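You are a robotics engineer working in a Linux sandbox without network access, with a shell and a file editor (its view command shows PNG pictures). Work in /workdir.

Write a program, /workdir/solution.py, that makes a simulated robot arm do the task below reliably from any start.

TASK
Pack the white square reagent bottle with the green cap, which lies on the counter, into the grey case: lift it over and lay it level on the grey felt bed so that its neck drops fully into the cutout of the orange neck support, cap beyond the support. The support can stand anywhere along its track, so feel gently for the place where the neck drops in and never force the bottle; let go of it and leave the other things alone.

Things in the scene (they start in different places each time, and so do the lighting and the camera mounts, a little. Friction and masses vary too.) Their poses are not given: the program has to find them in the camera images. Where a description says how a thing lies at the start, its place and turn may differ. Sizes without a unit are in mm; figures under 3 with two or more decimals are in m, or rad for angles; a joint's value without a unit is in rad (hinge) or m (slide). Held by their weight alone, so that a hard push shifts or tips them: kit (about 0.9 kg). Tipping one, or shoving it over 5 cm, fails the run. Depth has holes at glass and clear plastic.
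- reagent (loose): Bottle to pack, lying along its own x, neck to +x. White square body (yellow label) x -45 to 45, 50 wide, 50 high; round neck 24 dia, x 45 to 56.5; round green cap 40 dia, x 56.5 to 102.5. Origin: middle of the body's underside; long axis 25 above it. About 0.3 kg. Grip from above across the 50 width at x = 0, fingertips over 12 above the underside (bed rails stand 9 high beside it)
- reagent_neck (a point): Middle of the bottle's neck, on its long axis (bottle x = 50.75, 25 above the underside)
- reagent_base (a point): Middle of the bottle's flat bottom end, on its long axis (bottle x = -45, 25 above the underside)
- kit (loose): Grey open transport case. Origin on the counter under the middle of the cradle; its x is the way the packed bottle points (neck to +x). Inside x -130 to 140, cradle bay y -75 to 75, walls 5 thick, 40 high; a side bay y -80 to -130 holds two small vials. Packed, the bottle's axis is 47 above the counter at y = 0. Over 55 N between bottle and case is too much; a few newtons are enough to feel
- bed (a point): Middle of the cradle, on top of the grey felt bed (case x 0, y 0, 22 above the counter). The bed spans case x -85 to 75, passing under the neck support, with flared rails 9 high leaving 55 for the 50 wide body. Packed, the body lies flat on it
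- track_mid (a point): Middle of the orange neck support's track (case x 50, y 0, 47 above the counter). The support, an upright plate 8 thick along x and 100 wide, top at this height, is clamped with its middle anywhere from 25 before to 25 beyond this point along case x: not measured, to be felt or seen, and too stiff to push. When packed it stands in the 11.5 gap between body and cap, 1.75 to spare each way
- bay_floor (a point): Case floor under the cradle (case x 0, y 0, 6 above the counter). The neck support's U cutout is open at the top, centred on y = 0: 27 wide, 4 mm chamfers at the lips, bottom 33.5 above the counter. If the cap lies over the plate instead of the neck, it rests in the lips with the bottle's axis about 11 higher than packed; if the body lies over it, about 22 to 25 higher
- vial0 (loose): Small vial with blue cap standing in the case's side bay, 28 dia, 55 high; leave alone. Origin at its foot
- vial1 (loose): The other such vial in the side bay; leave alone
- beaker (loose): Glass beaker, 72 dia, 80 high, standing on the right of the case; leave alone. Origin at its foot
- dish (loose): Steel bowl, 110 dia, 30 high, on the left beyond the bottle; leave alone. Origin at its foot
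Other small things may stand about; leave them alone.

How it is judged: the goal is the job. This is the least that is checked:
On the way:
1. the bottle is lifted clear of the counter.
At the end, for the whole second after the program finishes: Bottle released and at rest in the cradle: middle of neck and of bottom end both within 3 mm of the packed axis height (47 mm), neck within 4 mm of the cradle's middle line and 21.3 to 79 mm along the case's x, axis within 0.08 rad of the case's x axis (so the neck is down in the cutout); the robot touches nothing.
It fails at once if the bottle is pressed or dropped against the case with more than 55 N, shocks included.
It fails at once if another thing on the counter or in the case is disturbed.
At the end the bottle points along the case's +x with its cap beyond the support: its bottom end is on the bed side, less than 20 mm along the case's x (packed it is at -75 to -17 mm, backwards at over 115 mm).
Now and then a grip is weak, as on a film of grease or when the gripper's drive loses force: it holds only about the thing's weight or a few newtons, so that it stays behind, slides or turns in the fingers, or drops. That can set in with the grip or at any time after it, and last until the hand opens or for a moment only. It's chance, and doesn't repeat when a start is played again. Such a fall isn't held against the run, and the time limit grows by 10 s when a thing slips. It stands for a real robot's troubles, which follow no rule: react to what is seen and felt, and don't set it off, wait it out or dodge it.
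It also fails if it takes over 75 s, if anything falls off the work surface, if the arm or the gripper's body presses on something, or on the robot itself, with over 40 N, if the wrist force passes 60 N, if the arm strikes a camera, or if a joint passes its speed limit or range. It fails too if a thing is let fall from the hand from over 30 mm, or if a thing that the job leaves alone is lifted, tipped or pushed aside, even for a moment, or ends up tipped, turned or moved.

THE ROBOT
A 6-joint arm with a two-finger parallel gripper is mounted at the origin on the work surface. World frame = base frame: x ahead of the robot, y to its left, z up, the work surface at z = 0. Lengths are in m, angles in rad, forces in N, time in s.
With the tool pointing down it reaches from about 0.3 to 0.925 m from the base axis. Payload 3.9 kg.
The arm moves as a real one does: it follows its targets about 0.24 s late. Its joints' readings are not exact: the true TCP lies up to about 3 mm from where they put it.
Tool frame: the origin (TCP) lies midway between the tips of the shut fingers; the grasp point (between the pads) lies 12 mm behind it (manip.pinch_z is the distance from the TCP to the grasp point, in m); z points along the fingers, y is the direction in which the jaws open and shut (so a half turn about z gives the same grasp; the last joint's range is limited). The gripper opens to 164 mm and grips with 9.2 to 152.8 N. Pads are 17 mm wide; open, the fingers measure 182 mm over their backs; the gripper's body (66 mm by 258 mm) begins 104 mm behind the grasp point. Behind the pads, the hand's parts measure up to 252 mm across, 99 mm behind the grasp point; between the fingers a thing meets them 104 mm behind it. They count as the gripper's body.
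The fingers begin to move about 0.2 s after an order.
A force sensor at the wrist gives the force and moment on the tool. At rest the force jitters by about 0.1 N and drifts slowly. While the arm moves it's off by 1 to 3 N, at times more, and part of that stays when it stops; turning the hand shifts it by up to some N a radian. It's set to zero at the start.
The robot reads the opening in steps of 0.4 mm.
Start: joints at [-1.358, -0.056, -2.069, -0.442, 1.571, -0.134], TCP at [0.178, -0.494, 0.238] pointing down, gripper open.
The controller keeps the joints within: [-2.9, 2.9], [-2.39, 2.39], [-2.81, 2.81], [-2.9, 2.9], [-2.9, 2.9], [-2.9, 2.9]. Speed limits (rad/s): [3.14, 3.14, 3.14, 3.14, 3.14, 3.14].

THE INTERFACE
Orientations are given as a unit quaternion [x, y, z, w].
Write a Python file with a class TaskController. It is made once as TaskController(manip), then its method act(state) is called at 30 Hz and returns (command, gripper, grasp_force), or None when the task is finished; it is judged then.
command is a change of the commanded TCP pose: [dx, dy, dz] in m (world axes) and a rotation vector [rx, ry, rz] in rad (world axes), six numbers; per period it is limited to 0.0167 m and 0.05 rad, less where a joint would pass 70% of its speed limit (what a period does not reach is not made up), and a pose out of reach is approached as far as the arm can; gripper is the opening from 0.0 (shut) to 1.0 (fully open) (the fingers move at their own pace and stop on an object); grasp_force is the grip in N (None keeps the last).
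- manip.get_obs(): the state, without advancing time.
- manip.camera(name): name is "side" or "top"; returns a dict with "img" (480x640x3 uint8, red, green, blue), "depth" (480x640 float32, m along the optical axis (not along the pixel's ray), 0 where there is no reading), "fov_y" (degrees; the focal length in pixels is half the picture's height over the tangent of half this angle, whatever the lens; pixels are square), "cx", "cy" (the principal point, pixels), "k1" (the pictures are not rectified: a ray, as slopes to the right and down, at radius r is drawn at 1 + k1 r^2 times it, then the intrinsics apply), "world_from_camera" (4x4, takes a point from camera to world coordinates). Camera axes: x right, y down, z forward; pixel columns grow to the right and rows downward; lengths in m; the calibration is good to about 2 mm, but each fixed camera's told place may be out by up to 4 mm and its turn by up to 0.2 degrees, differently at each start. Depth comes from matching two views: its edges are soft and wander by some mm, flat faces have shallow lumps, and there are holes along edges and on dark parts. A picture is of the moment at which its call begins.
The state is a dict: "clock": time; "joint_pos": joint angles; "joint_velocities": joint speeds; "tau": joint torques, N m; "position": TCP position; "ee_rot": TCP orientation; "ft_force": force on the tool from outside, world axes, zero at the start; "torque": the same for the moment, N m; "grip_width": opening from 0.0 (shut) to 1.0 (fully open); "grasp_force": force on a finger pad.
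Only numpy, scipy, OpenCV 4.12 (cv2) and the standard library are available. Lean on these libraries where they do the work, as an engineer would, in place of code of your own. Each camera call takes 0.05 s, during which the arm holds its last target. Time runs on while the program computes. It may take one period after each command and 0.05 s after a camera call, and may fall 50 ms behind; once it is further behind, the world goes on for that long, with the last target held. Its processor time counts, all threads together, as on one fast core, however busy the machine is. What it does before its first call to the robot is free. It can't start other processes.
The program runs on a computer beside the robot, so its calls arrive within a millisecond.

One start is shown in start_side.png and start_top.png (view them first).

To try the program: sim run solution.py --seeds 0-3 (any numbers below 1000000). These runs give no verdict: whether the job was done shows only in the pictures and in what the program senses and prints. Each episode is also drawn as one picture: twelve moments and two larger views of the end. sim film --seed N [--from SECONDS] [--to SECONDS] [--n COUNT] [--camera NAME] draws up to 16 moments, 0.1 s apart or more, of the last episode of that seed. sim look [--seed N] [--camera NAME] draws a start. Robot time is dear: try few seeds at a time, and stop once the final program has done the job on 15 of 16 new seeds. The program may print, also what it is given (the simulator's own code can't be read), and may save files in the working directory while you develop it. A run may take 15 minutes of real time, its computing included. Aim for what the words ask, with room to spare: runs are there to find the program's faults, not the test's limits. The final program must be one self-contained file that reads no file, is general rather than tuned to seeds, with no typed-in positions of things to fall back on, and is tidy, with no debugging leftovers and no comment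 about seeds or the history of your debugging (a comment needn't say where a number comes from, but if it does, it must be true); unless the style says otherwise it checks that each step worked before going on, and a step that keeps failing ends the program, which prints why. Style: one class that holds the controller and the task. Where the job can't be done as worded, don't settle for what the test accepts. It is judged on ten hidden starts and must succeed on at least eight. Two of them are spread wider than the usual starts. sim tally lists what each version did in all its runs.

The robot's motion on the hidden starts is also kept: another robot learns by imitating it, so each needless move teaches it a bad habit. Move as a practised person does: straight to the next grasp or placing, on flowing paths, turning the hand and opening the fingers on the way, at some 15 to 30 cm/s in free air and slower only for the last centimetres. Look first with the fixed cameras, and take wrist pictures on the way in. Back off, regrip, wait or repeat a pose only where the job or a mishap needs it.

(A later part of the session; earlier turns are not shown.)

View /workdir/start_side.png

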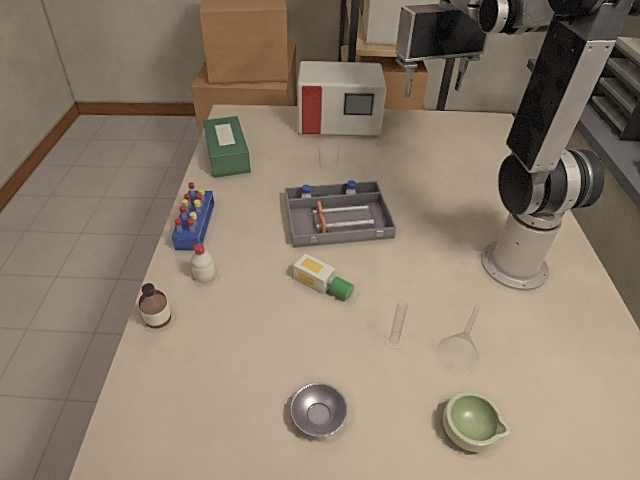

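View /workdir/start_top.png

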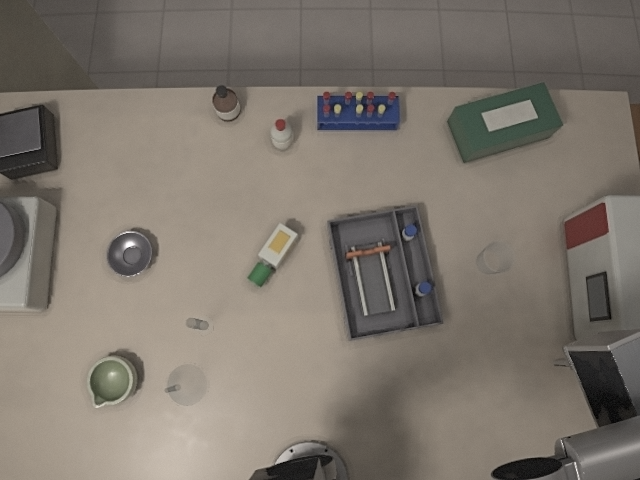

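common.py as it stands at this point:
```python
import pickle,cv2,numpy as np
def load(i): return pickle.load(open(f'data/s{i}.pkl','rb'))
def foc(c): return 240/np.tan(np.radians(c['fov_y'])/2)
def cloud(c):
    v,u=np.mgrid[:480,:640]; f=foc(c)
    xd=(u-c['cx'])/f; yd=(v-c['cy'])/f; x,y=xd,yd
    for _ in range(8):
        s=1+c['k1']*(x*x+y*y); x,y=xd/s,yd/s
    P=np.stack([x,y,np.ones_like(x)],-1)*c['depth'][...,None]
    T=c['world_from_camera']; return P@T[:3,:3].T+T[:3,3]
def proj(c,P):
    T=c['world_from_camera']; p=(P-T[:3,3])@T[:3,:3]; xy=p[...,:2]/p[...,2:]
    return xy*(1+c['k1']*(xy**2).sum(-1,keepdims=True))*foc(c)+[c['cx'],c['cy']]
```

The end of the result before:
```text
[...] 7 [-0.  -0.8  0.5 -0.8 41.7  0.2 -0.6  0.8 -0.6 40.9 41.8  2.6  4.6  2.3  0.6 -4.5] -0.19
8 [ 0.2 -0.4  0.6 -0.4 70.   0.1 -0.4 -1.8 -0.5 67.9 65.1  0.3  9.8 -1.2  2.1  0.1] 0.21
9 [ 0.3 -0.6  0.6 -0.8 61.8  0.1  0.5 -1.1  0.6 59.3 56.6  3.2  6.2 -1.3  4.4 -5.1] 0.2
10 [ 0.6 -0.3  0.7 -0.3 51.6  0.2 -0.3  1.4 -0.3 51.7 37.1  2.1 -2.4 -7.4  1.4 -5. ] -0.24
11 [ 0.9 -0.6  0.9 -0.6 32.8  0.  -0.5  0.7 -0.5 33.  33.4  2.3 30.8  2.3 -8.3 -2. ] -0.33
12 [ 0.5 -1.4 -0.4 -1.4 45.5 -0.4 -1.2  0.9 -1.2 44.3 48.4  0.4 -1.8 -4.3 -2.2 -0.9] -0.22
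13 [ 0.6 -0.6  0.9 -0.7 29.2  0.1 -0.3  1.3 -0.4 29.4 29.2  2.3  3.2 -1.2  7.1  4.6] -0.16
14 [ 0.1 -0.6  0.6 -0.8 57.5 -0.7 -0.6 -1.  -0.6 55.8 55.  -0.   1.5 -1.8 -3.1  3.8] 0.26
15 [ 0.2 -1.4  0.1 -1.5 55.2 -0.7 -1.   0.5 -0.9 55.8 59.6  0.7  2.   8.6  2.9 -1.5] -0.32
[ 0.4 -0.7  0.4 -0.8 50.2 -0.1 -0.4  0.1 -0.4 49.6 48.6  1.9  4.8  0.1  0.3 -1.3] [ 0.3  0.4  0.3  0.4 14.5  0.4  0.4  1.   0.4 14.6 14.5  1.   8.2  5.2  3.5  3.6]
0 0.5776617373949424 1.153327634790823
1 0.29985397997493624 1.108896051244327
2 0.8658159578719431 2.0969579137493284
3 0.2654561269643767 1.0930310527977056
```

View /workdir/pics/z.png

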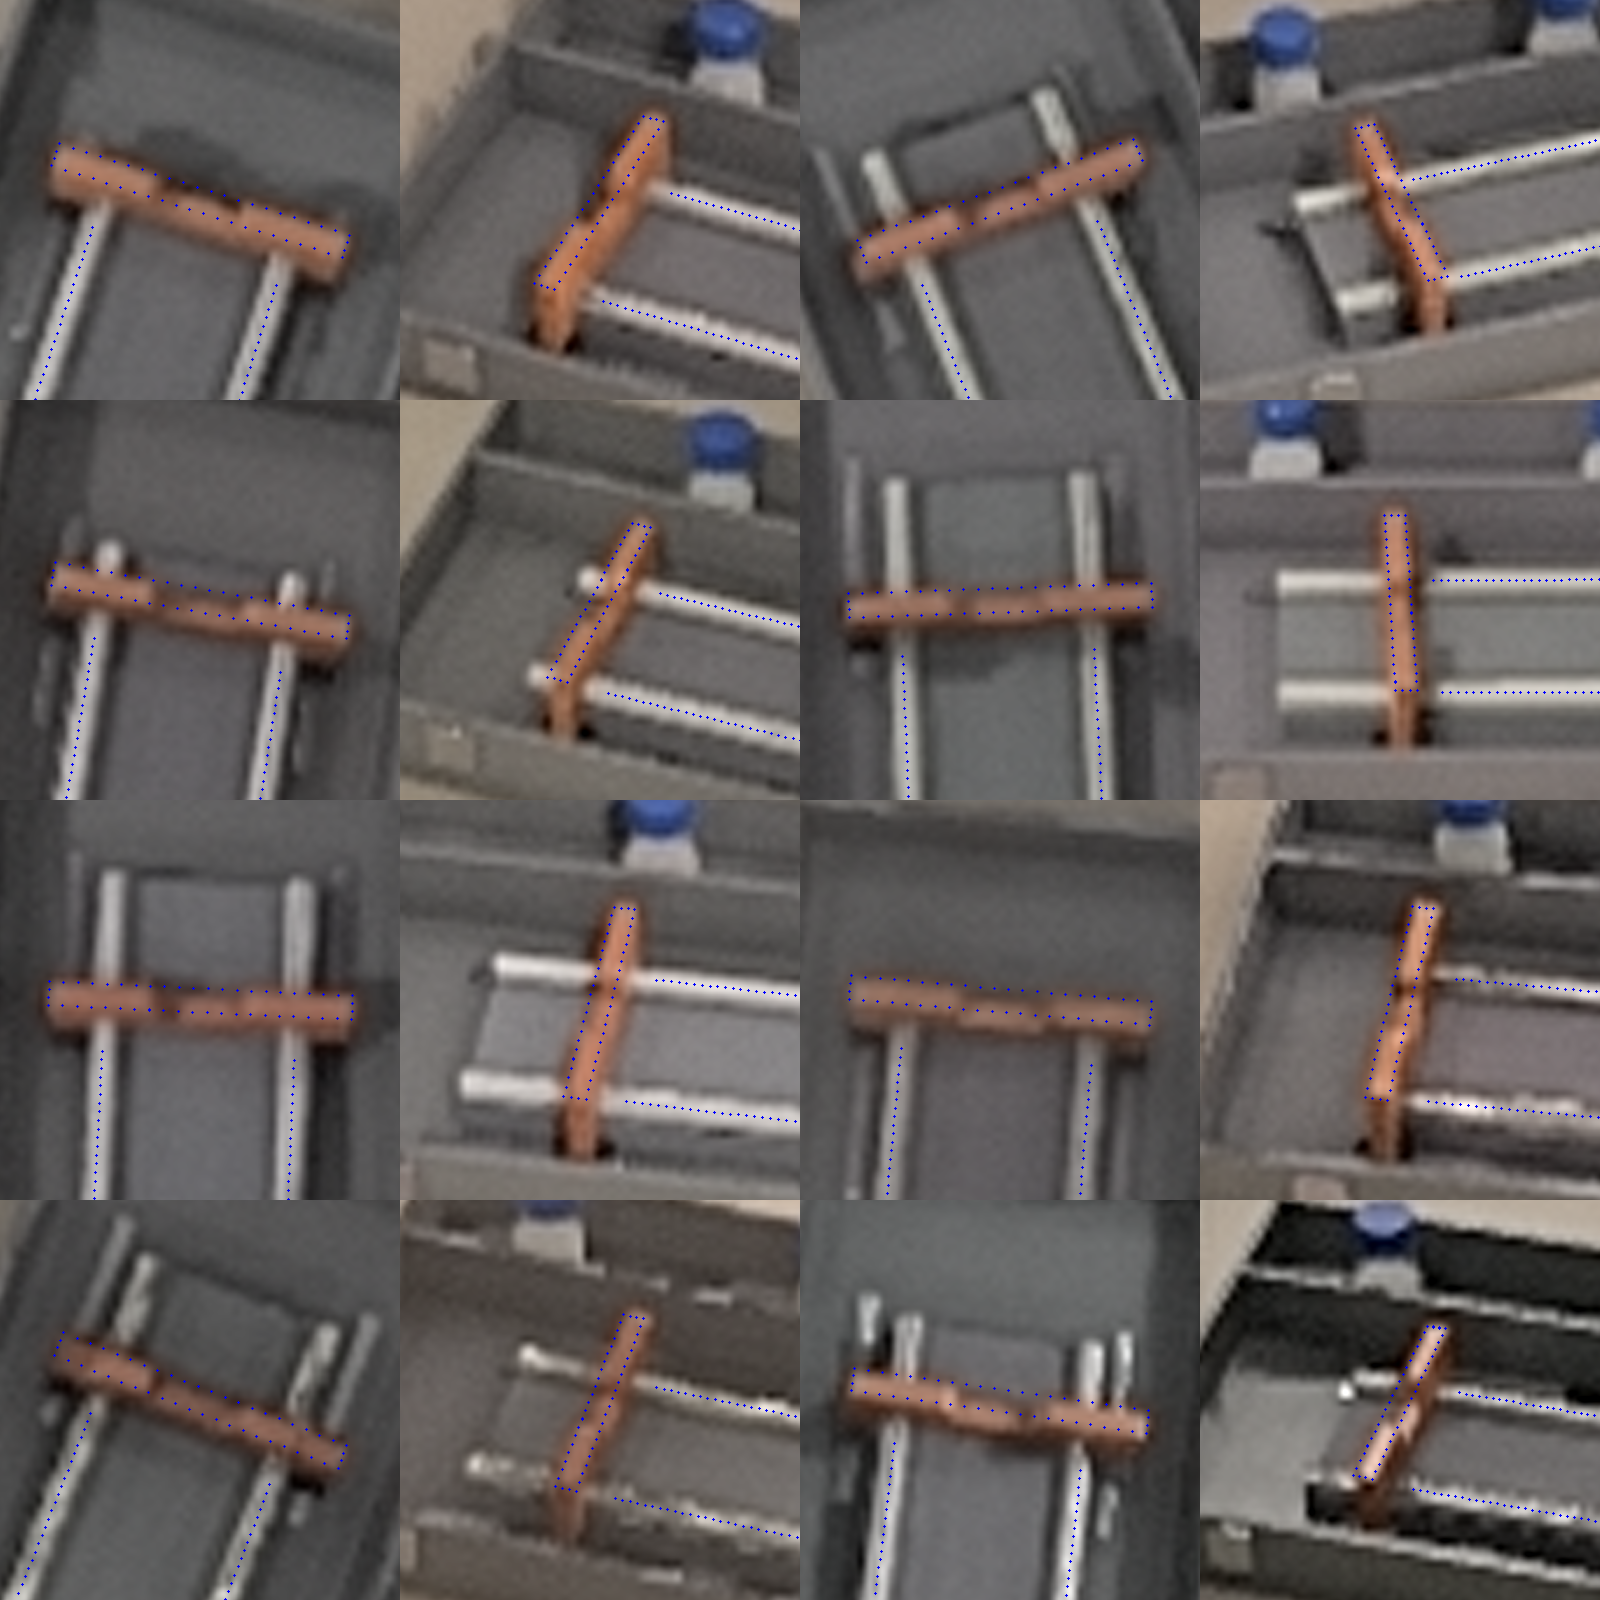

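```bash
cd /workdir; cat > solution.py <<'E'
"""Pack the reagent bottle into the case, its neck in the cutout of the neck support.

The two fixed cameras find the bottle and the seat (the place where the neck belongs) by
fitting their models to the pictures. Just above the seat the bottle is measured again in the
fingers, which cancels the errors of cameras, arm and grasp. The rest of the way is felt.

A pose is (x, y, z, yaw, pitch, roll). The bottle's frame lies on its axis in the middle of the
body; the seat's frame lies where the middle of the packed neck belongs, x along the case.
The hand's angles are zero when it points down with its x along the world's x.
"""
from types import SimpleNamespace

import cv2
import numpy as np
from scipy.ndimage import gaussian_filter1d
from scipy.optimize import least_squares
from scipy.spatial.transform import Rotation

MM = 1e-3
DT = 1 / 30

# Bottle
BODY = np.array([[-45, -25, -25], [45, 25, 25]]) * MM
CAP = np.array([[56.5, -20, -20], [102.5, 20, 20]]) * MM
NECK = np.array([50.75, 0, 0]) * MM
BASE = np.array([-45, 0, 0]) * MM
WIDTH = 50 * MM

# Case
CASE_SIZE = np.array([280, 215]) * MM
CASE_MIDDLE = np.array([5, -27.5]) * MM
SEAT_HEIGHT = 47 * MM
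SUPPORT_THICKNESS = 8 * MM
RAIL_Y, RAIL_Z = 32 * MM, -19 * MM      # middle line of a rail, in the seat's frame

# Robot
MAX_OPENING = 164 * MM
WRIST_LIMIT = 2.86
GRIP_FORCE = 60.0
TIPS_BELOW_AXIS = 7 * MM
OPEN_TO_PICK, OPEN_IN_CASE = 84 * MM, 68 * MM
SPEED, TURN_SPEED = 0.28, 1.35
CARRY_HEIGHT = 105 * MM                 # of the bottle's axis
HOVER = 37 * MM                         # above the seat; the body still clears the support
TRIES = 4


class Mishap(Exception):
    """A step went wrong in a way that another try may mend."""


class TaskController:
    def __init__(self, manip):
        self.manip = manip
        self.rays = {}
        self.camera_shift = {"top": np.zeros(3), "side": np.zeros(3)}
        self.state = self.target = self.seat = None
        self.opening = MAX_OPENING
        self.holding = False
        self.script = self.task()

    def act(self, state):
        self.state = state
        if self.target is None:
            self.start_arm()
        goal = next(self.script, None)
        if goal is None:
            return None
        turn = self.rotation(goal) * self.rotation(self.target).inv()
        command = np.r_[goal[:3] - self.target[:3], turn.as_rotvec()]
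        self.target = goal.copy()
        return command, self.opening / MAX_OPENING, GRIP_FORCE

    # ------------------------------------------------------------------ the task

    def task(self):
        views = self.look()
        self.find_seat(views)
        bottle = self.find_bottle(views)
        try:
            yield from self.pick(bottle)
            yield from self.carry()
            packed = yield from self.line_up()
            yield from self.feel_in(packed)
            yield from self.release()
        except Mishap as mishap:
            print(mishap)

    def pick(self, bottle):
        grasp = np.r_[bottle[:2], bottle[2] - TIPS_BELOW_AXIS, 0, 0, 0]
        grasp[3], self.flip = self.choose_yaw(bottle)
        self.opening = OPEN_TO_PICK
        yield from self.travel(grasp, max(self.target[2], 0.12), 0.075)
        yield from self.settle(3 * MM)
        self.opening = 0.0
        for _ in range(60):
            yield self.target
            if self.state["grasp_force"] > 0.7 * GRIP_FORCE:
                break
        if abs(self.width() - WIDTH) > 3 * MM:
            raise Mishap("the fingers did not close on the bottle's body")
        self.holding = True

    def carry(self):
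        hover = self.seat.copy()
        hover[:3] = self.place(self.seat, -NECK) + [0, 0, HOVER - TIPS_BELOW_AXIS]
        hover[3] = self.wrist_yaw(hover, self.seat[3] + self.flip)
        yield from self.travel(hover, CARRY_HEIGHT - TIPS_BELOW_AXIS, 0.0)
        yield from self.settle(1 * MM)

    def line_up(self):
        hand = self.hand()
        views = self.look()
        guess = np.r_[hand[:3] + [0, 0, TIPS_BELOW_AXIS], hand[3] - self.flip, 0, 0]
        bottle, quality = self.fit(views, guess, self.bottle_lines, [.01, .01, .004, .01, .05, .01], (6, 4, 2, 2))
        self.dbg(views, guess, bottle, quality)
        packed = self.target.copy()
        packed[:3] += self.seat[:3] - self.place(bottle, NECK)
        yield self.target
        return packed

    def feel_in(self, packed):
        above = packed + [0, 0, 32 * MM, 0, 0, 0]
        yield from self.travel(above)
        zero = self.state["ft_force"].copy()
        while True:
            f = self.state["ft_force"] - zero
            if f[2] > 4 or self.target[2] < packed[2] - 0.008:
                break
            yield self.target - [0, 0, 0.012 * DT, 0, 0, 0]
        self.packed = packed
        yield from self.probe()

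    def release(self):
        self.holding = False
        self.opening = OPEN_IN_CASE
        for _ in range(30):
            yield self.target
            if self.width() > WIDTH + 8 * MM:
                break
        yield from self.travel(self.target + [0, 0, 0.1, 0, 0, 0])

    # ------------------------------------------------------------------ the arm

    def start_arm(self):
        """Take the hand's pose as the first target, and the arm plane's offset from the base axis."""
        x, y, _ = self.state["position"]
        base = self.state["joint_pos"][0]
        self.arm_offset = y * np.cos(base) - x * np.sin(base)
        self.target = self.hand()

    def hand(self):
        """The hand's measured pose, its yaw unwrapped as the last joint has it."""
        pointing_down = Rotation.from_quat(self.state["ee_rot"]) * Rotation.from_euler("x", np.pi)
        yaw, pitch, roll = pointing_down.as_euler("ZYX")
        joints = self.state["joint_pos"]
        near = joints[0] - joints[5]
        return np.r_[self.state["position"], near + self.wrap(yaw - near), pitch, roll]

    def width(self):
        return self.state["grip_width"] * MAX_OPENING

    def base_angle(self, pose):
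        """The first joint's angle at a pose; the last joint's angle is this less the hand's yaw."""
        return np.arctan2(pose[1], pose[0]) - np.arcsin(self.arm_offset / np.hypot(*pose[:2]))

    def wrist_yaw(self, pose, yaw):
        """The yaw nearest to the wanted one that the last joint can give at this place."""
        base = self.base_angle(pose)
        return base + np.clip(self.wrap(yaw - base), -WRIST_LIMIT, WRIST_LIMIT)

    def choose_yaw(self, bottle):
        """Of the two grasps a half turn apart, the one that reaches the seat with less turning."""
        options = []
        packed = self.place(self.seat, -NECK)
        for flip in (0.0, np.pi):
            at_pick = self.wrist_yaw(bottle, bottle[3] + flip)
            at_seat = self.wrap(self.seat[3] + flip - self.base_angle(packed))
            if abs(at_seat) < WRIST_LIMIT - 0.04:
                skew = abs(self.wrap(at_pick - bottle[3] - flip))
                turning = abs(at_pick - self.target[3]) + abs(self.base_angle(packed) + at_seat - at_pick)
                options.append((turning + 100 * skew, at_pick, flip))
        return min(options)[1:]

    @staticmethod
    def ramp(duration, ease):
        """Progress from 0 to 1 per period: steady speed with soft ends, each `ease` seconds long."""
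        t = (np.arange(max(int(np.ceil((duration + ease) / DT)), 2)) + 0.5) * DT
        speed = np.sin(np.pi / 2 * np.clip(np.minimum(t, t[-1] + DT / 2 - t) / ease, 0, 1)) ** 2
        return np.cumsum(speed) / speed.sum()

    def travel(self, goal, height=None, arrive_above=0.0):
        """Rise to `height`, cross over while turning, and come down on the goal, in one flow."""
        start = self.target.copy()
        across = goal - start
        legs = []
        if height is None:
            duration = max(np.linalg.norm(across[:3]) / 0.2, np.abs(across[3:]).max() / TURN_SPEED, 0.2)
            legs.append((0, across, self.ramp(duration, min(duration, 0.35))))
        else:
            across[2] = 0
            up = np.array([0, 0, 1.0, 0, 0, 0])
            rise, drop = height - start[2], height - goal[2]
            duration = max(np.linalg.norm(across[:2]) / SPEED, abs(across[3]) / TURN_SPEED, 0.4)
            rising = self.ramp(max(rise / 0.2, 0.35), 0.35)
            crossing = self.ramp(duration, 0.4)
            dropping = self.ramp(max(drop / 0.22, 0.5), 0.5)
            begin = np.searchsorted(rising * rise, min(35 * MM, rise / 2))
            early = np.searchsorted(dropping * drop, drop - arrive_above) if arrive_above else len(dropping) * 3 // 4
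            legs = [(0, rise * up, rising), (begin, across, crossing),
                    (max(begin + len(crossing) - early, begin), -drop * up, dropping)]
        for k in range(max(first + len(progress) for first, _, progress in legs)):
            yield start + sum(change * progress[min(k - first, len(progress) - 1)]
                              for first, change, progress in legs if k >= first)
            self.check_grip()

    def settle(self, tolerance):
        """Let the arm catch up with its target."""
        for _ in range(20):
            error = self.hand() - self.target
            if np.linalg.norm(error[:3]) + 0.08 * np.abs(error[3:]).max() < tolerance:
                break
            yield self.target
            self.check_grip()

    def check_grip(self):
        if self.holding and self.width() < WIDTH - 5 * MM:
            raise Mishap("the bottle slipped out of the fingers")

    # ------------------------------------------------------------------ finding things

    def look(self):
        return [self.view(name, self.manip.camera(name)) for name in ("top", "side")]

    def view(self, name, shot):
        focal = shot["depth"].shape[0] / 2 / np.tan(np.radians(shot["fov_y"]) / 2)
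        if name not in self.rays:
            lens = np.array([[focal, 0, shot["cx"]], [0, focal, shot["cy"]], [0, 0, 1]])
            slopes, _ = cv2.initInverseRectificationMap(lens, np.array([shot["k1"], 0, 0, 0]), None, np.eye(3),
                                                        shot["depth"].shape[::-1], cv2.CV_32FC2)
            self.rays[name] = np.dstack([slopes, np.ones_like(shot["depth"])])
        mount = shot["world_from_camera"]
        return SimpleNamespace(name=name, img=shot["img"], colour=shot["img"].astype(np.float32),
                               depth=shot["depth"], focal=focal, k1=shot["k1"],
                               centre=np.array([shot["cx"], shot["cy"]]),
                               axes=mount[:3, :3], eye=mount[:3, 3] + self.camera_shift[name])

    def shift_camera(self, view, shift):
        self.camera_shift[view.name] += shift
        view.eye += shift

    def cloud(self, view):
        return cv2.transform(self.rays[view.name] * view.depth[..., None], np.c_[view.axes, view.eye])

    def find_seat(self, views):
        """Find the seat, and shift the cameras to agree on it and on the counter's height."""
        for view in views:
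            x, y, z = self.cloud(view)[::3, ::3].reshape(-1, 3).T
            counter = (abs(z) < 15 * MM) & (x > 0.3) & (np.hypot(x, y) < 0.75) & (abs(y) < x)
            self.shift_camera(view, [0, 0, -np.median(z[counter])])
        rough = self.rough_seat(views[0])
        if rough is None:
            raise Mishap("the case with its orange support is not in view")
        seats = []
        for view in views:
            seat, _ = self.fit([view], rough, self.seat_stripes, [.01, .01, 0, .05, 0, 0], (7, 4, 2))
            seat, quality = self.fit([view], seat, self.seat_lines, [.003, .003, 0, .02, 0, 0], (1.5, 1.5))
            seats.append(seat)
        self.seat = np.mean(seats, axis=0)
        self.seat[3] = np.average([seat[3] for seat in seats], weights=[3, 1])
        for view, seat in zip(views, seats):
            self.shift_camera(view, self.seat[:3] - seat[:3])

    def rough_seat(self, view):
        """The case is the raised outline of its size; the orange support tells which way it points."""
        points = self.cloud(view)
        hue, saturation, _ = cv2.split(cv2.cvtColor(view.img, cv2.COLOR_RGB2HSV))
        raised = (points[..., 2] > 20 * MM) & (points[..., 2] < 70 * MM)
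        orange = points[raised & (hue >= 3) & (hue <= 13) & (saturation > 60)]
        joined = cv2.morphologyEx(raised.astype(np.uint8), cv2.MORPH_CLOSE, np.ones((3, 3)))
        for blob in self.blobs(joined, 800, 15000):
            middle, size, angle = cv2.minAreaRect(points[blob][raised[blob], :2].copy())
            if np.abs(np.sort(size)[::-1] - CASE_SIZE).max() > 30 * MM:
                continue
            pose = np.r_[middle, SEAT_HEIGHT, np.radians(angle + 90 * (size[1] > size[0])), 0, 0]
            inside = self.local(pose, orange)
            inside = inside[(np.abs(inside[:, :2]) < 90 * MM).all(axis=1)]
            if len(inside) < 20:
                continue
            along = np.median(inside[:, 0])
            pose[3] = self.wrap(pose[3] + np.pi * (along < 0))
            pose[:3] = self.place(pose, np.array([abs(along), -CASE_MIDDLE[1], 0]))
            return pose
        return None

    def find_bottle(self, views):
        score, rough = max((self.rough_bottle(view) for view in views), key=lambda found: found[0])
        bottle, quality = self.fit(views, rough, self.bottle_lines, [.01, .01, .01, .1, .1, .1], (6, 4, 2, 2))
        print('bottle', score, bottle.round(4), quality, 'seat', self.seat.round(4))
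        return bottle

    def rough_bottle(self, view):
        """Swing the body round each green blob of the cap's size until its top matches the depth."""
        points = self.cloud(view)
        green = cv2.inRange(cv2.cvtColor(view.img, cv2.COLOR_RGB2HSV), (42, 40, 25), (80, 255, 255)) > 0
        green &= (points[..., 2] > 10 * MM) & (points[..., 2] < 0.2)
        yaws = np.radians(np.arange(-180, 180, 3.0))
        turns = Rotation.from_euler("z", yaws[:, None]).as_matrix()
        top = np.mgrid[-40:41:10, -20:21:10, 25:26].reshape(3, -1).T * MM - CAP.mean(axis=0)
        best = 0.0, None
        for blob in self.blobs(green, 80, 1000):
            surface = points[blob].mean(axis=0)
            cap = surface + 14 * MM * (surface - view.eye) / np.linalg.norm(surface - view.eye)
            pixels, depth = self.project(view, cap + top @ turns.transpose(0, 2, 1))
            seen = cv2.remap(view.depth, pixels.astype(np.float32), None, cv2.INTER_NEAREST)
            score = np.exp(-0.5 * ((seen - depth) / (8 * MM)) ** 2).mean(axis=1)
            k = score.argmax()
            if score[k] > best[0]:
                best = score[k], np.r_[cap - turns[k] @ CAP.mean(axis=0), yaws[k], 0, 0]
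        return best

    @staticmethod
    def blobs(mask, least, most):
        """Pixel indices of each connected region whose area lies in the range."""
        _, labels, stats, _ = cv2.connectedComponentsWithStats(mask.astype(np.uint8))
        for label, (x, y, w, h, area) in enumerate(stats):
            if label and least <= area <= most:
                rows, columns = np.nonzero(labels[y:y + h, x:x + w] == label)
                yield rows + y, columns + x

    # ------------------------------------------------------------------ fitting models to pictures
    # A model gives, for an eye in its own frame, groups of (samples, response). A sample is a point
    # and a direction on a line of the thing; the response peaks where a colour profile crosses it.

    def bottle_lines(self, eye):
        lines = []
        for axis in range(3):
            for first, second in np.ndindex(2, 2):
                ends = BODY.copy()
                ends[:, axis - 1], ends[:, axis - 2] = BODY[first, axis - 1], BODY[second, axis - 2]
                lines.append(self.line(*ends))
        body = np.vstack(lines)
        radius, facing = CAP[1, 1], np.arctan2(eye[2], eye[1])
        lines = []
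        for angle in (facing - np.pi / 2, facing + np.pi / 2):
            lines.append(self.line(*[[x, radius * np.cos(angle), radius * np.sin(angle)] for x in CAP[:, 0]]))
        for x, outward in zip(CAP[:, 0], (-1, 1)):
            angle = facing + np.linspace(-1.25, 1.25, 17) + np.pi * (outward * (eye[0] - x) > 0)
            cos, sin = np.cos(angle), np.sin(angle)
            lines.append(np.c_[np.full(17, x), radius * cos, radius * sin, np.zeros(17), -sin, cos])
        samples = np.vstack([body[~self.hidden(body, eye, CAP)], *lines])
        return [(samples[~self.hidden(samples, eye, BODY)], self.edge)]

    def rails(self):
        lines = [self.line([-100 * MM, y, RAIL_Z], [-12 * MM, y, RAIL_Z]) for y in (-RAIL_Y, RAIL_Y)]
        return np.vstack(lines), self.white_stripe

    def support(self, x, z):
        """Lines along the support on both sides of its cutout."""
        return np.vstack([self.line([x, side * 18 * MM, z], [x, side * 48 * MM, z], 2 * MM) for side in (-1, 1)])

    def seat_stripes(self, eye):
        return [self.rails(), (self.support(0, -8 * MM), self.orange_stripe)]

    def seat_lines(self, eye):
        """The support's far upper edge always stands out against the case, whatever the light."""
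        return [self.rails(), (self.support(-np.sign(eye[0]) * SUPPORT_THICKNESS / 2, 0), self.edge)]

    @staticmethod
    def edge(profiles):
        step = np.roll(profiles, -3, axis=1) - np.roll(profiles, 3, axis=1)
        return np.sqrt(step.mean(axis=-1) ** 2 + 4 * step.var(axis=-1))

    @staticmethod
    def stripe(profiles):
        smooth = gaussian_filter1d(profiles, 3, axis=1)
        return smooth - (np.roll(smooth, -11, axis=1) + np.roll(smooth, 11, axis=1)) / 2

    def white_stripe(self, profiles):
        return self.stripe(profiles.mean(axis=-1))

    def orange_stripe(self, profiles):
        return self.stripe(profiles @ [2, -1, -1])

    def match(self, view, pose, samples, response, reach):
        """Search across each sample's line, within `reach` pixels, for its place in the picture."""
        pixels, depth = self.project(view, self.place(pose, samples[:, :3]))
        along = self.project(view, self.place(pose, samples[:, :3] + MM * samples[:, 3:]))[0] - pixels
        along /= np.linalg.norm(along, axis=1, keepdims=True)
        normal = along[:, ::-1] * [-1, 1]
        offsets = np.arange(-reach - 3, reach + 3.01, 0.25)
        grid = pixels[:, None] + offsets[:, None] * normal[:, None]
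        profiles = sum(cv2.remap(view.colour, (grid + k * along[:, None]).astype(np.float32), None, cv2.INTER_LINEAR)
                       for k in (-0.8, 0, 0.8)) / 3
        strength = response(profiles)
        peak = (strength >= np.roll(strength, 1, axis=1)) & (strength >= np.roll(strength, -1, axis=1))
        peak &= abs(offsets) <= reach
        score = peak * np.minimum(strength, 60) * np.exp(-0.5 * (offsets / (0.6 * reach)) ** 2)
        rows, best = np.arange(len(samples)), score.argmax(axis=1).clip(1, len(offsets) - 2)
        before, top, after = (strength[rows, best + k] for k in (-1, 0, 1))
        offset = offsets[best] + 0.125 * np.clip((before - after) / np.minimum(before - 2 * top + after, -1e-6), -1, 1)
        seen = cv2.remap(view.depth, pixels[None].astype(np.float32), None, cv2.INTER_NEAREST)[0]
        shown = (seen == 0) | (seen > depth - 20 * MM)
        weight = np.clip((top - 5) / 20, 0, 1) * peak[rows, best]
        return (view, samples[shown, :3], (pixels + offset[:, None] * normal)[shown], normal[shown], weight[shown])

    def fit(self, views, guess, model, spread, reaches):
        """Refine a pose whose parts may be off by about `spread`; also give the share of samples that agree."""
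        freedom = np.diag(spread)[np.flatnonzero(spread)]
        change = np.zeros(len(freedom))

        def misfit(change):
            pose = guess + change @ freedom
            return np.concatenate([weight * ((self.project(view, self.place(pose, points))[0] - found) * normal).sum(1)
                                   for view, points, found, normal, weight in matches] + [0.3 * change])

        for reach in reaches:
            pose = guess + change @ freedom
            matches = [self.match(view, pose, samples, response, reach)
                       for view in views for samples, response in model(self.local(pose, view.eye))]
            result = least_squares(misfit, change, loss="soft_l1" if reach > 3 else "cauchy", f_scale=0.15 * reach, max_nfev=8)
            change = result.x
        weight = np.concatenate([match[-1] for match in matches])
        agree = (weight > 0.3) & (abs(result.fun[:len(weight)]) < 0.7 * weight)
        self.M = matches
        return guess + change @ freedom, agree.sum() / max(len(weight), 40)

    # ------------------------------------------------------------------ geometry

    @staticmethod
    def wrap(angle):
        return (angle + np.pi) % (2 * np.pi) - np.pi

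    @staticmethod
    def rotation(pose):
        return Rotation.from_euler("ZYX", pose[3:])

    def place(self, pose, points):
        return points @ self.rotation(pose).as_matrix().T + pose[:3]

    def local(self, pose, points):
        return (points - pose[:3]) @ self.rotation(pose).as_matrix()

    @staticmethod
    def project(view, points):
        """Pixels and depths of world points."""
        seen = (points - view.eye) @ view.axes
        slope = seen[..., :2] / seen[..., 2:]
        bend = 1 + view.k1 * (slope ** 2).sum(axis=-1, keepdims=True)
        return view.centre + view.focal * slope * bend, seen[..., 2]

    @staticmethod
    def line(start, end, spacing=3.5 * MM):
        """Samples (point, direction) between two points."""
        span = np.subtract(end, start)
        length = np.linalg.norm(span)
        points = np.linspace(start, end, int(length / spacing) + 2)[1:-1]
        return np.c_[points, np.tile(span / length, (len(points), 1))]

    @staticmethod
    def hidden(samples, eye, box):
        """Which samples the box hides from the eye."""
        ray = eye - samples[:, :3]
        crossings = (box[:, None] - samples[:, :3]) / np.where(ray == 0, 1e-9, ray)
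        enter, leave = crossings.min(axis=0).max(axis=1), crossings.max(axis=0).min(axis=1)
        return leave > np.maximum(enter, 0) + 1e-4
E
cat > devtail.py <<'E'

import pickle, time, os
_Base = TaskController
class TaskController(_Base):
    def __init__(s, m):
        super().__init__(m); s.log=[]; s.shots=[]; s.tag=''; s.fn='/workdir/logs/%d.pkl'%time.time_ns()
        np.set_printoptions(precision=2,suppress=True,linewidth=200)
    def view(s,name,shot):
        s.shots.append((name,shot,s.state['clock'],s.hand())); return super().view(name,shot)
    def act(s, st):
        r=super().act(st)
        g=s.script; 
        while g is not None and getattr(g,'gi_yieldfrom',None) is not None and g.gi_code.co_name in('task','attempt'): g=g.gi_yieldfrom
        s.log.append((st,s.target.copy(),s.opening,g.gi_code.co_name))
        if r is None or (st['clock']>70 and not os.path.exists(s.fn)): pickle.dump(dict(log=s.log,shots=s.shots,seat=s.seat,shift=s.camera_shift),open(s.fn,'wb'))
        return r
    def dbg(s,views,guess,bottle,q):
        print('inhand',(bottle-guess)*1e3,q,[len(m[1]) for m in s.M], 'clock',s.state['clock'])
    def probe(s):
        print('contact h',(s.hand()[2]-s.packed[2])*1e3)
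        yield from s.travel(s.hand()*[0,0,1,0,0,0]+s.target*[1,1,0,1,1,1]+[0,0,.002,0,0,0])
        for _ in range(10): yield s.target
        c=s.target.copy(); R=s.rotation(s.seat).as_matrix(); h0=s.hand()
        for ax in(0,1):
            res=[]
            for sg in(1,-1):
                d=np.r_[R[:,ax]*sg,0,0,0]; z=s.state['ft_force'].copy()
                for k in range(90):
                    yield s.target+d*.002*DT
                    if (s.state['ft_force']-z)@d[:3]<-2: break
                res.append((s.hand()-h0)[:3]@R[:,ax]*1e3)
                yield from s.travel(c)
                for _ in range(12): yield s.target
            print('play',ax,np.array(res),'centre %.2f'%np.mean(res))
        yield from s.travel(c-[0,0,.002,0,0,0])
E
cat > go.sh <<'E'
#!/bin/bash
cd /workdir; mkdir -p logs; cat solution.py devtail.py > dev.py
for i in "$@"; do sim run dev.py --seeds $i; f=$(ls logs/1???????????*.pkl 2>/dev/null); [ -n "$f" ] && mv $f logs/s$i.pkl; done
E
chmod +x go.sh
cat > t.py <<'E'
from common import load
from solution import *
import time
np.set_printoptions(precision=1,suppress=True,linewidth=200)
for i in range(16):
    d=load(i);s=TaskController(None);t=time.process_time();vs=[s.view(n,d[n][0]) for n in('top','side')];t1=time.process_time()
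    s.find_seat(vs);t2=time.process_time();b=s.find_bottle(vs);t3=time.process_time()
    b[2]=.025;b[4:]=0
    bs=[s.fit([v],b,s.bottle_lines,[.01,.01,0,.1,0,0],(4,2,2))[0] for v in vs]
    print('   ',(bs[0]-bs[1])*1e3,'%.2f %.2f %.2f'%(t1-t,t2-t1,t3-t2))
E
python3 t.py
```

```text
bottle 0.9152877395658037 [ 0.5  0.3  0.  -0.9  0.  -0. ] 0.8068459657701712 seat [ 0.6 -0.1  0.  -0.3  0.   0. ]
    [ 0.7 -0.8  0.  -5.   0.   0. ] 0.11 0.05 0.04
bottle 0.9625740702706977 [ 0.6  0.3  0.   0.5 -0.   0. ] 0.837037037037037 seat [ 0.6 -0.2  0.   0.3  0.   0. ]
    [-0.4 -1.9  0.  12.2  0.   0. ] 0.13 0.04 0.05
bottle 0.9488761868223549 [ 0.5  0.3  0.   0.9  0.  -0. ] 0.8726287262872628 seat [ 0.6 -0.1  0.  -0.3  0.   0. ]
    [1.2 0.5 0.  2.8 0.  0. ] 0.12 0.04 0.05
bottle 0.9249360159948041 [0.6 0.1 0.  1.  0.  0. ] 0.85785536159601 seat [ 0.5 -0.1  0.   0.1  0.   0. ]
    [-0.9  0.3  0.  -4.8  0.   0. ] 0.12 0.04 0.05
bottle 0.9407946029785493 [ 0.6  0.2  0.  -3.   0.  -0. ] 0.6913265306122449 seat [ 0.6 -0.1  0.  -0.3  0.   0. ]
    [ 1.6 -0.2  0.   0.   0.   0. ] 0.10 0.05 0.06
bottle 0.9033089399958263 [ 0.5  0.2  0.  -1.3  0.  -0. ] 0.7201946472019465 seat [ 0.5 -0.   0.  -0.2  0.   0. ]
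    [ 0.6  0.2  0.  -2.6  0.   0. ] 0.10 0.05 0.06
bottle 0.9247483588047326 [ 0.5  0.3  0.   0.3 -0.   0. ] 0.784503631961259 seat [ 0.6 -0.   0.  -0.1  0.   0. ]
    [-0.5 -1.9  0.  15.1  0.   0. ] 0.11 0.05 0.06
bottle 0.9192763988392125 [ 0.6  0.2  0.  -1.   0.  -0. ] 0.7702349869451697 seat [ 0.5 -0.1  0.  -0.2  0.   0. ]
    [ 0.4  0.5  0.  -0.   0.   0. ] 0.12 0.05 0.05
bottle 0.9053808955969337 [ 0.5  0.1  0.  -0.6  0.   0. ] 0.7699757869249395 seat [ 0.6 -0.1  0.   0.2  0.   0. ]
    [ 0.  -1.2  0.  -8.   0.   0. ] 0.12 0.04 0.05
bottle 0.9090883561454537 [ 0.6  0.1  0.  -2.2  0.   0.1] 0.8034398034398035 seat [ 0.6 -0.2  0.   0.2  0.   0. ]
    [ 1.2  0.9  0.  -5.6  0.   0. ] 0.12 0.05 0.05
bottle 0.8512419165889801 [ 0.5  0.2  0.  -1.9  0.   0. ] 0.8443877551020408 seat [ 0.6 -0.2  0.  -0.2  0.   0. ]
    [ 1.4  0.2  0.  -2.5  0.   0. ] 0.10 0.05 0.05
bottle 0.9137432862722054 [ 0.4  0.3  0.  -0.7  0.   0. ] 0.7259615384615384 seat [ 0.5 -0.1  0.  -0.3  0.   0. ]
    [ 0.1 -0.6  0.   5.4  0.   0. ] 0.10 0.05 0.06
bottle 0.9021339980835966 [ 0.6  0.1  0.  -2.6 -0.  -0. ] 0.7027707808564232 seat [ 0.6 -0.2  0.  -0.2  0.   0. ]
    [  1.    0.6   0.  -18.3   0.    0. ] 0.10 0.05 0.06
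bottle 0.8799920002678888 [ 0.6  0.2  0.   0.7  0.  -0. ] 0.8290816326530612 seat [ 0.5 -0.   0.  -0.2  0.   0. ]
    [ 0.3 -1.2  0.   1.8  0.   0. ] 0.10 0.04 0.06
bottle 0.8899456821546001 [ 0.5  0.3  0.  -2.1 -0.  -0. ] 0.8307291666666666 seat [ 0.5 -0.2  0.   0.3  0.   0. ]
    [ 0.1 -2.6  0.  -8.7  0.   0. ] 0.12 0.05 0.06
bottle 0.8910676223440506 [ 0.5  0.2  0.  -2.8 -0.  -0. ] 0.823960880195599 seat [ 0.5 -0.2  0.  -0.3  0.   0. ]
    [-0.4  0.   0.  -1.8  0.   0. ] 0.12 0.05 0.05
```

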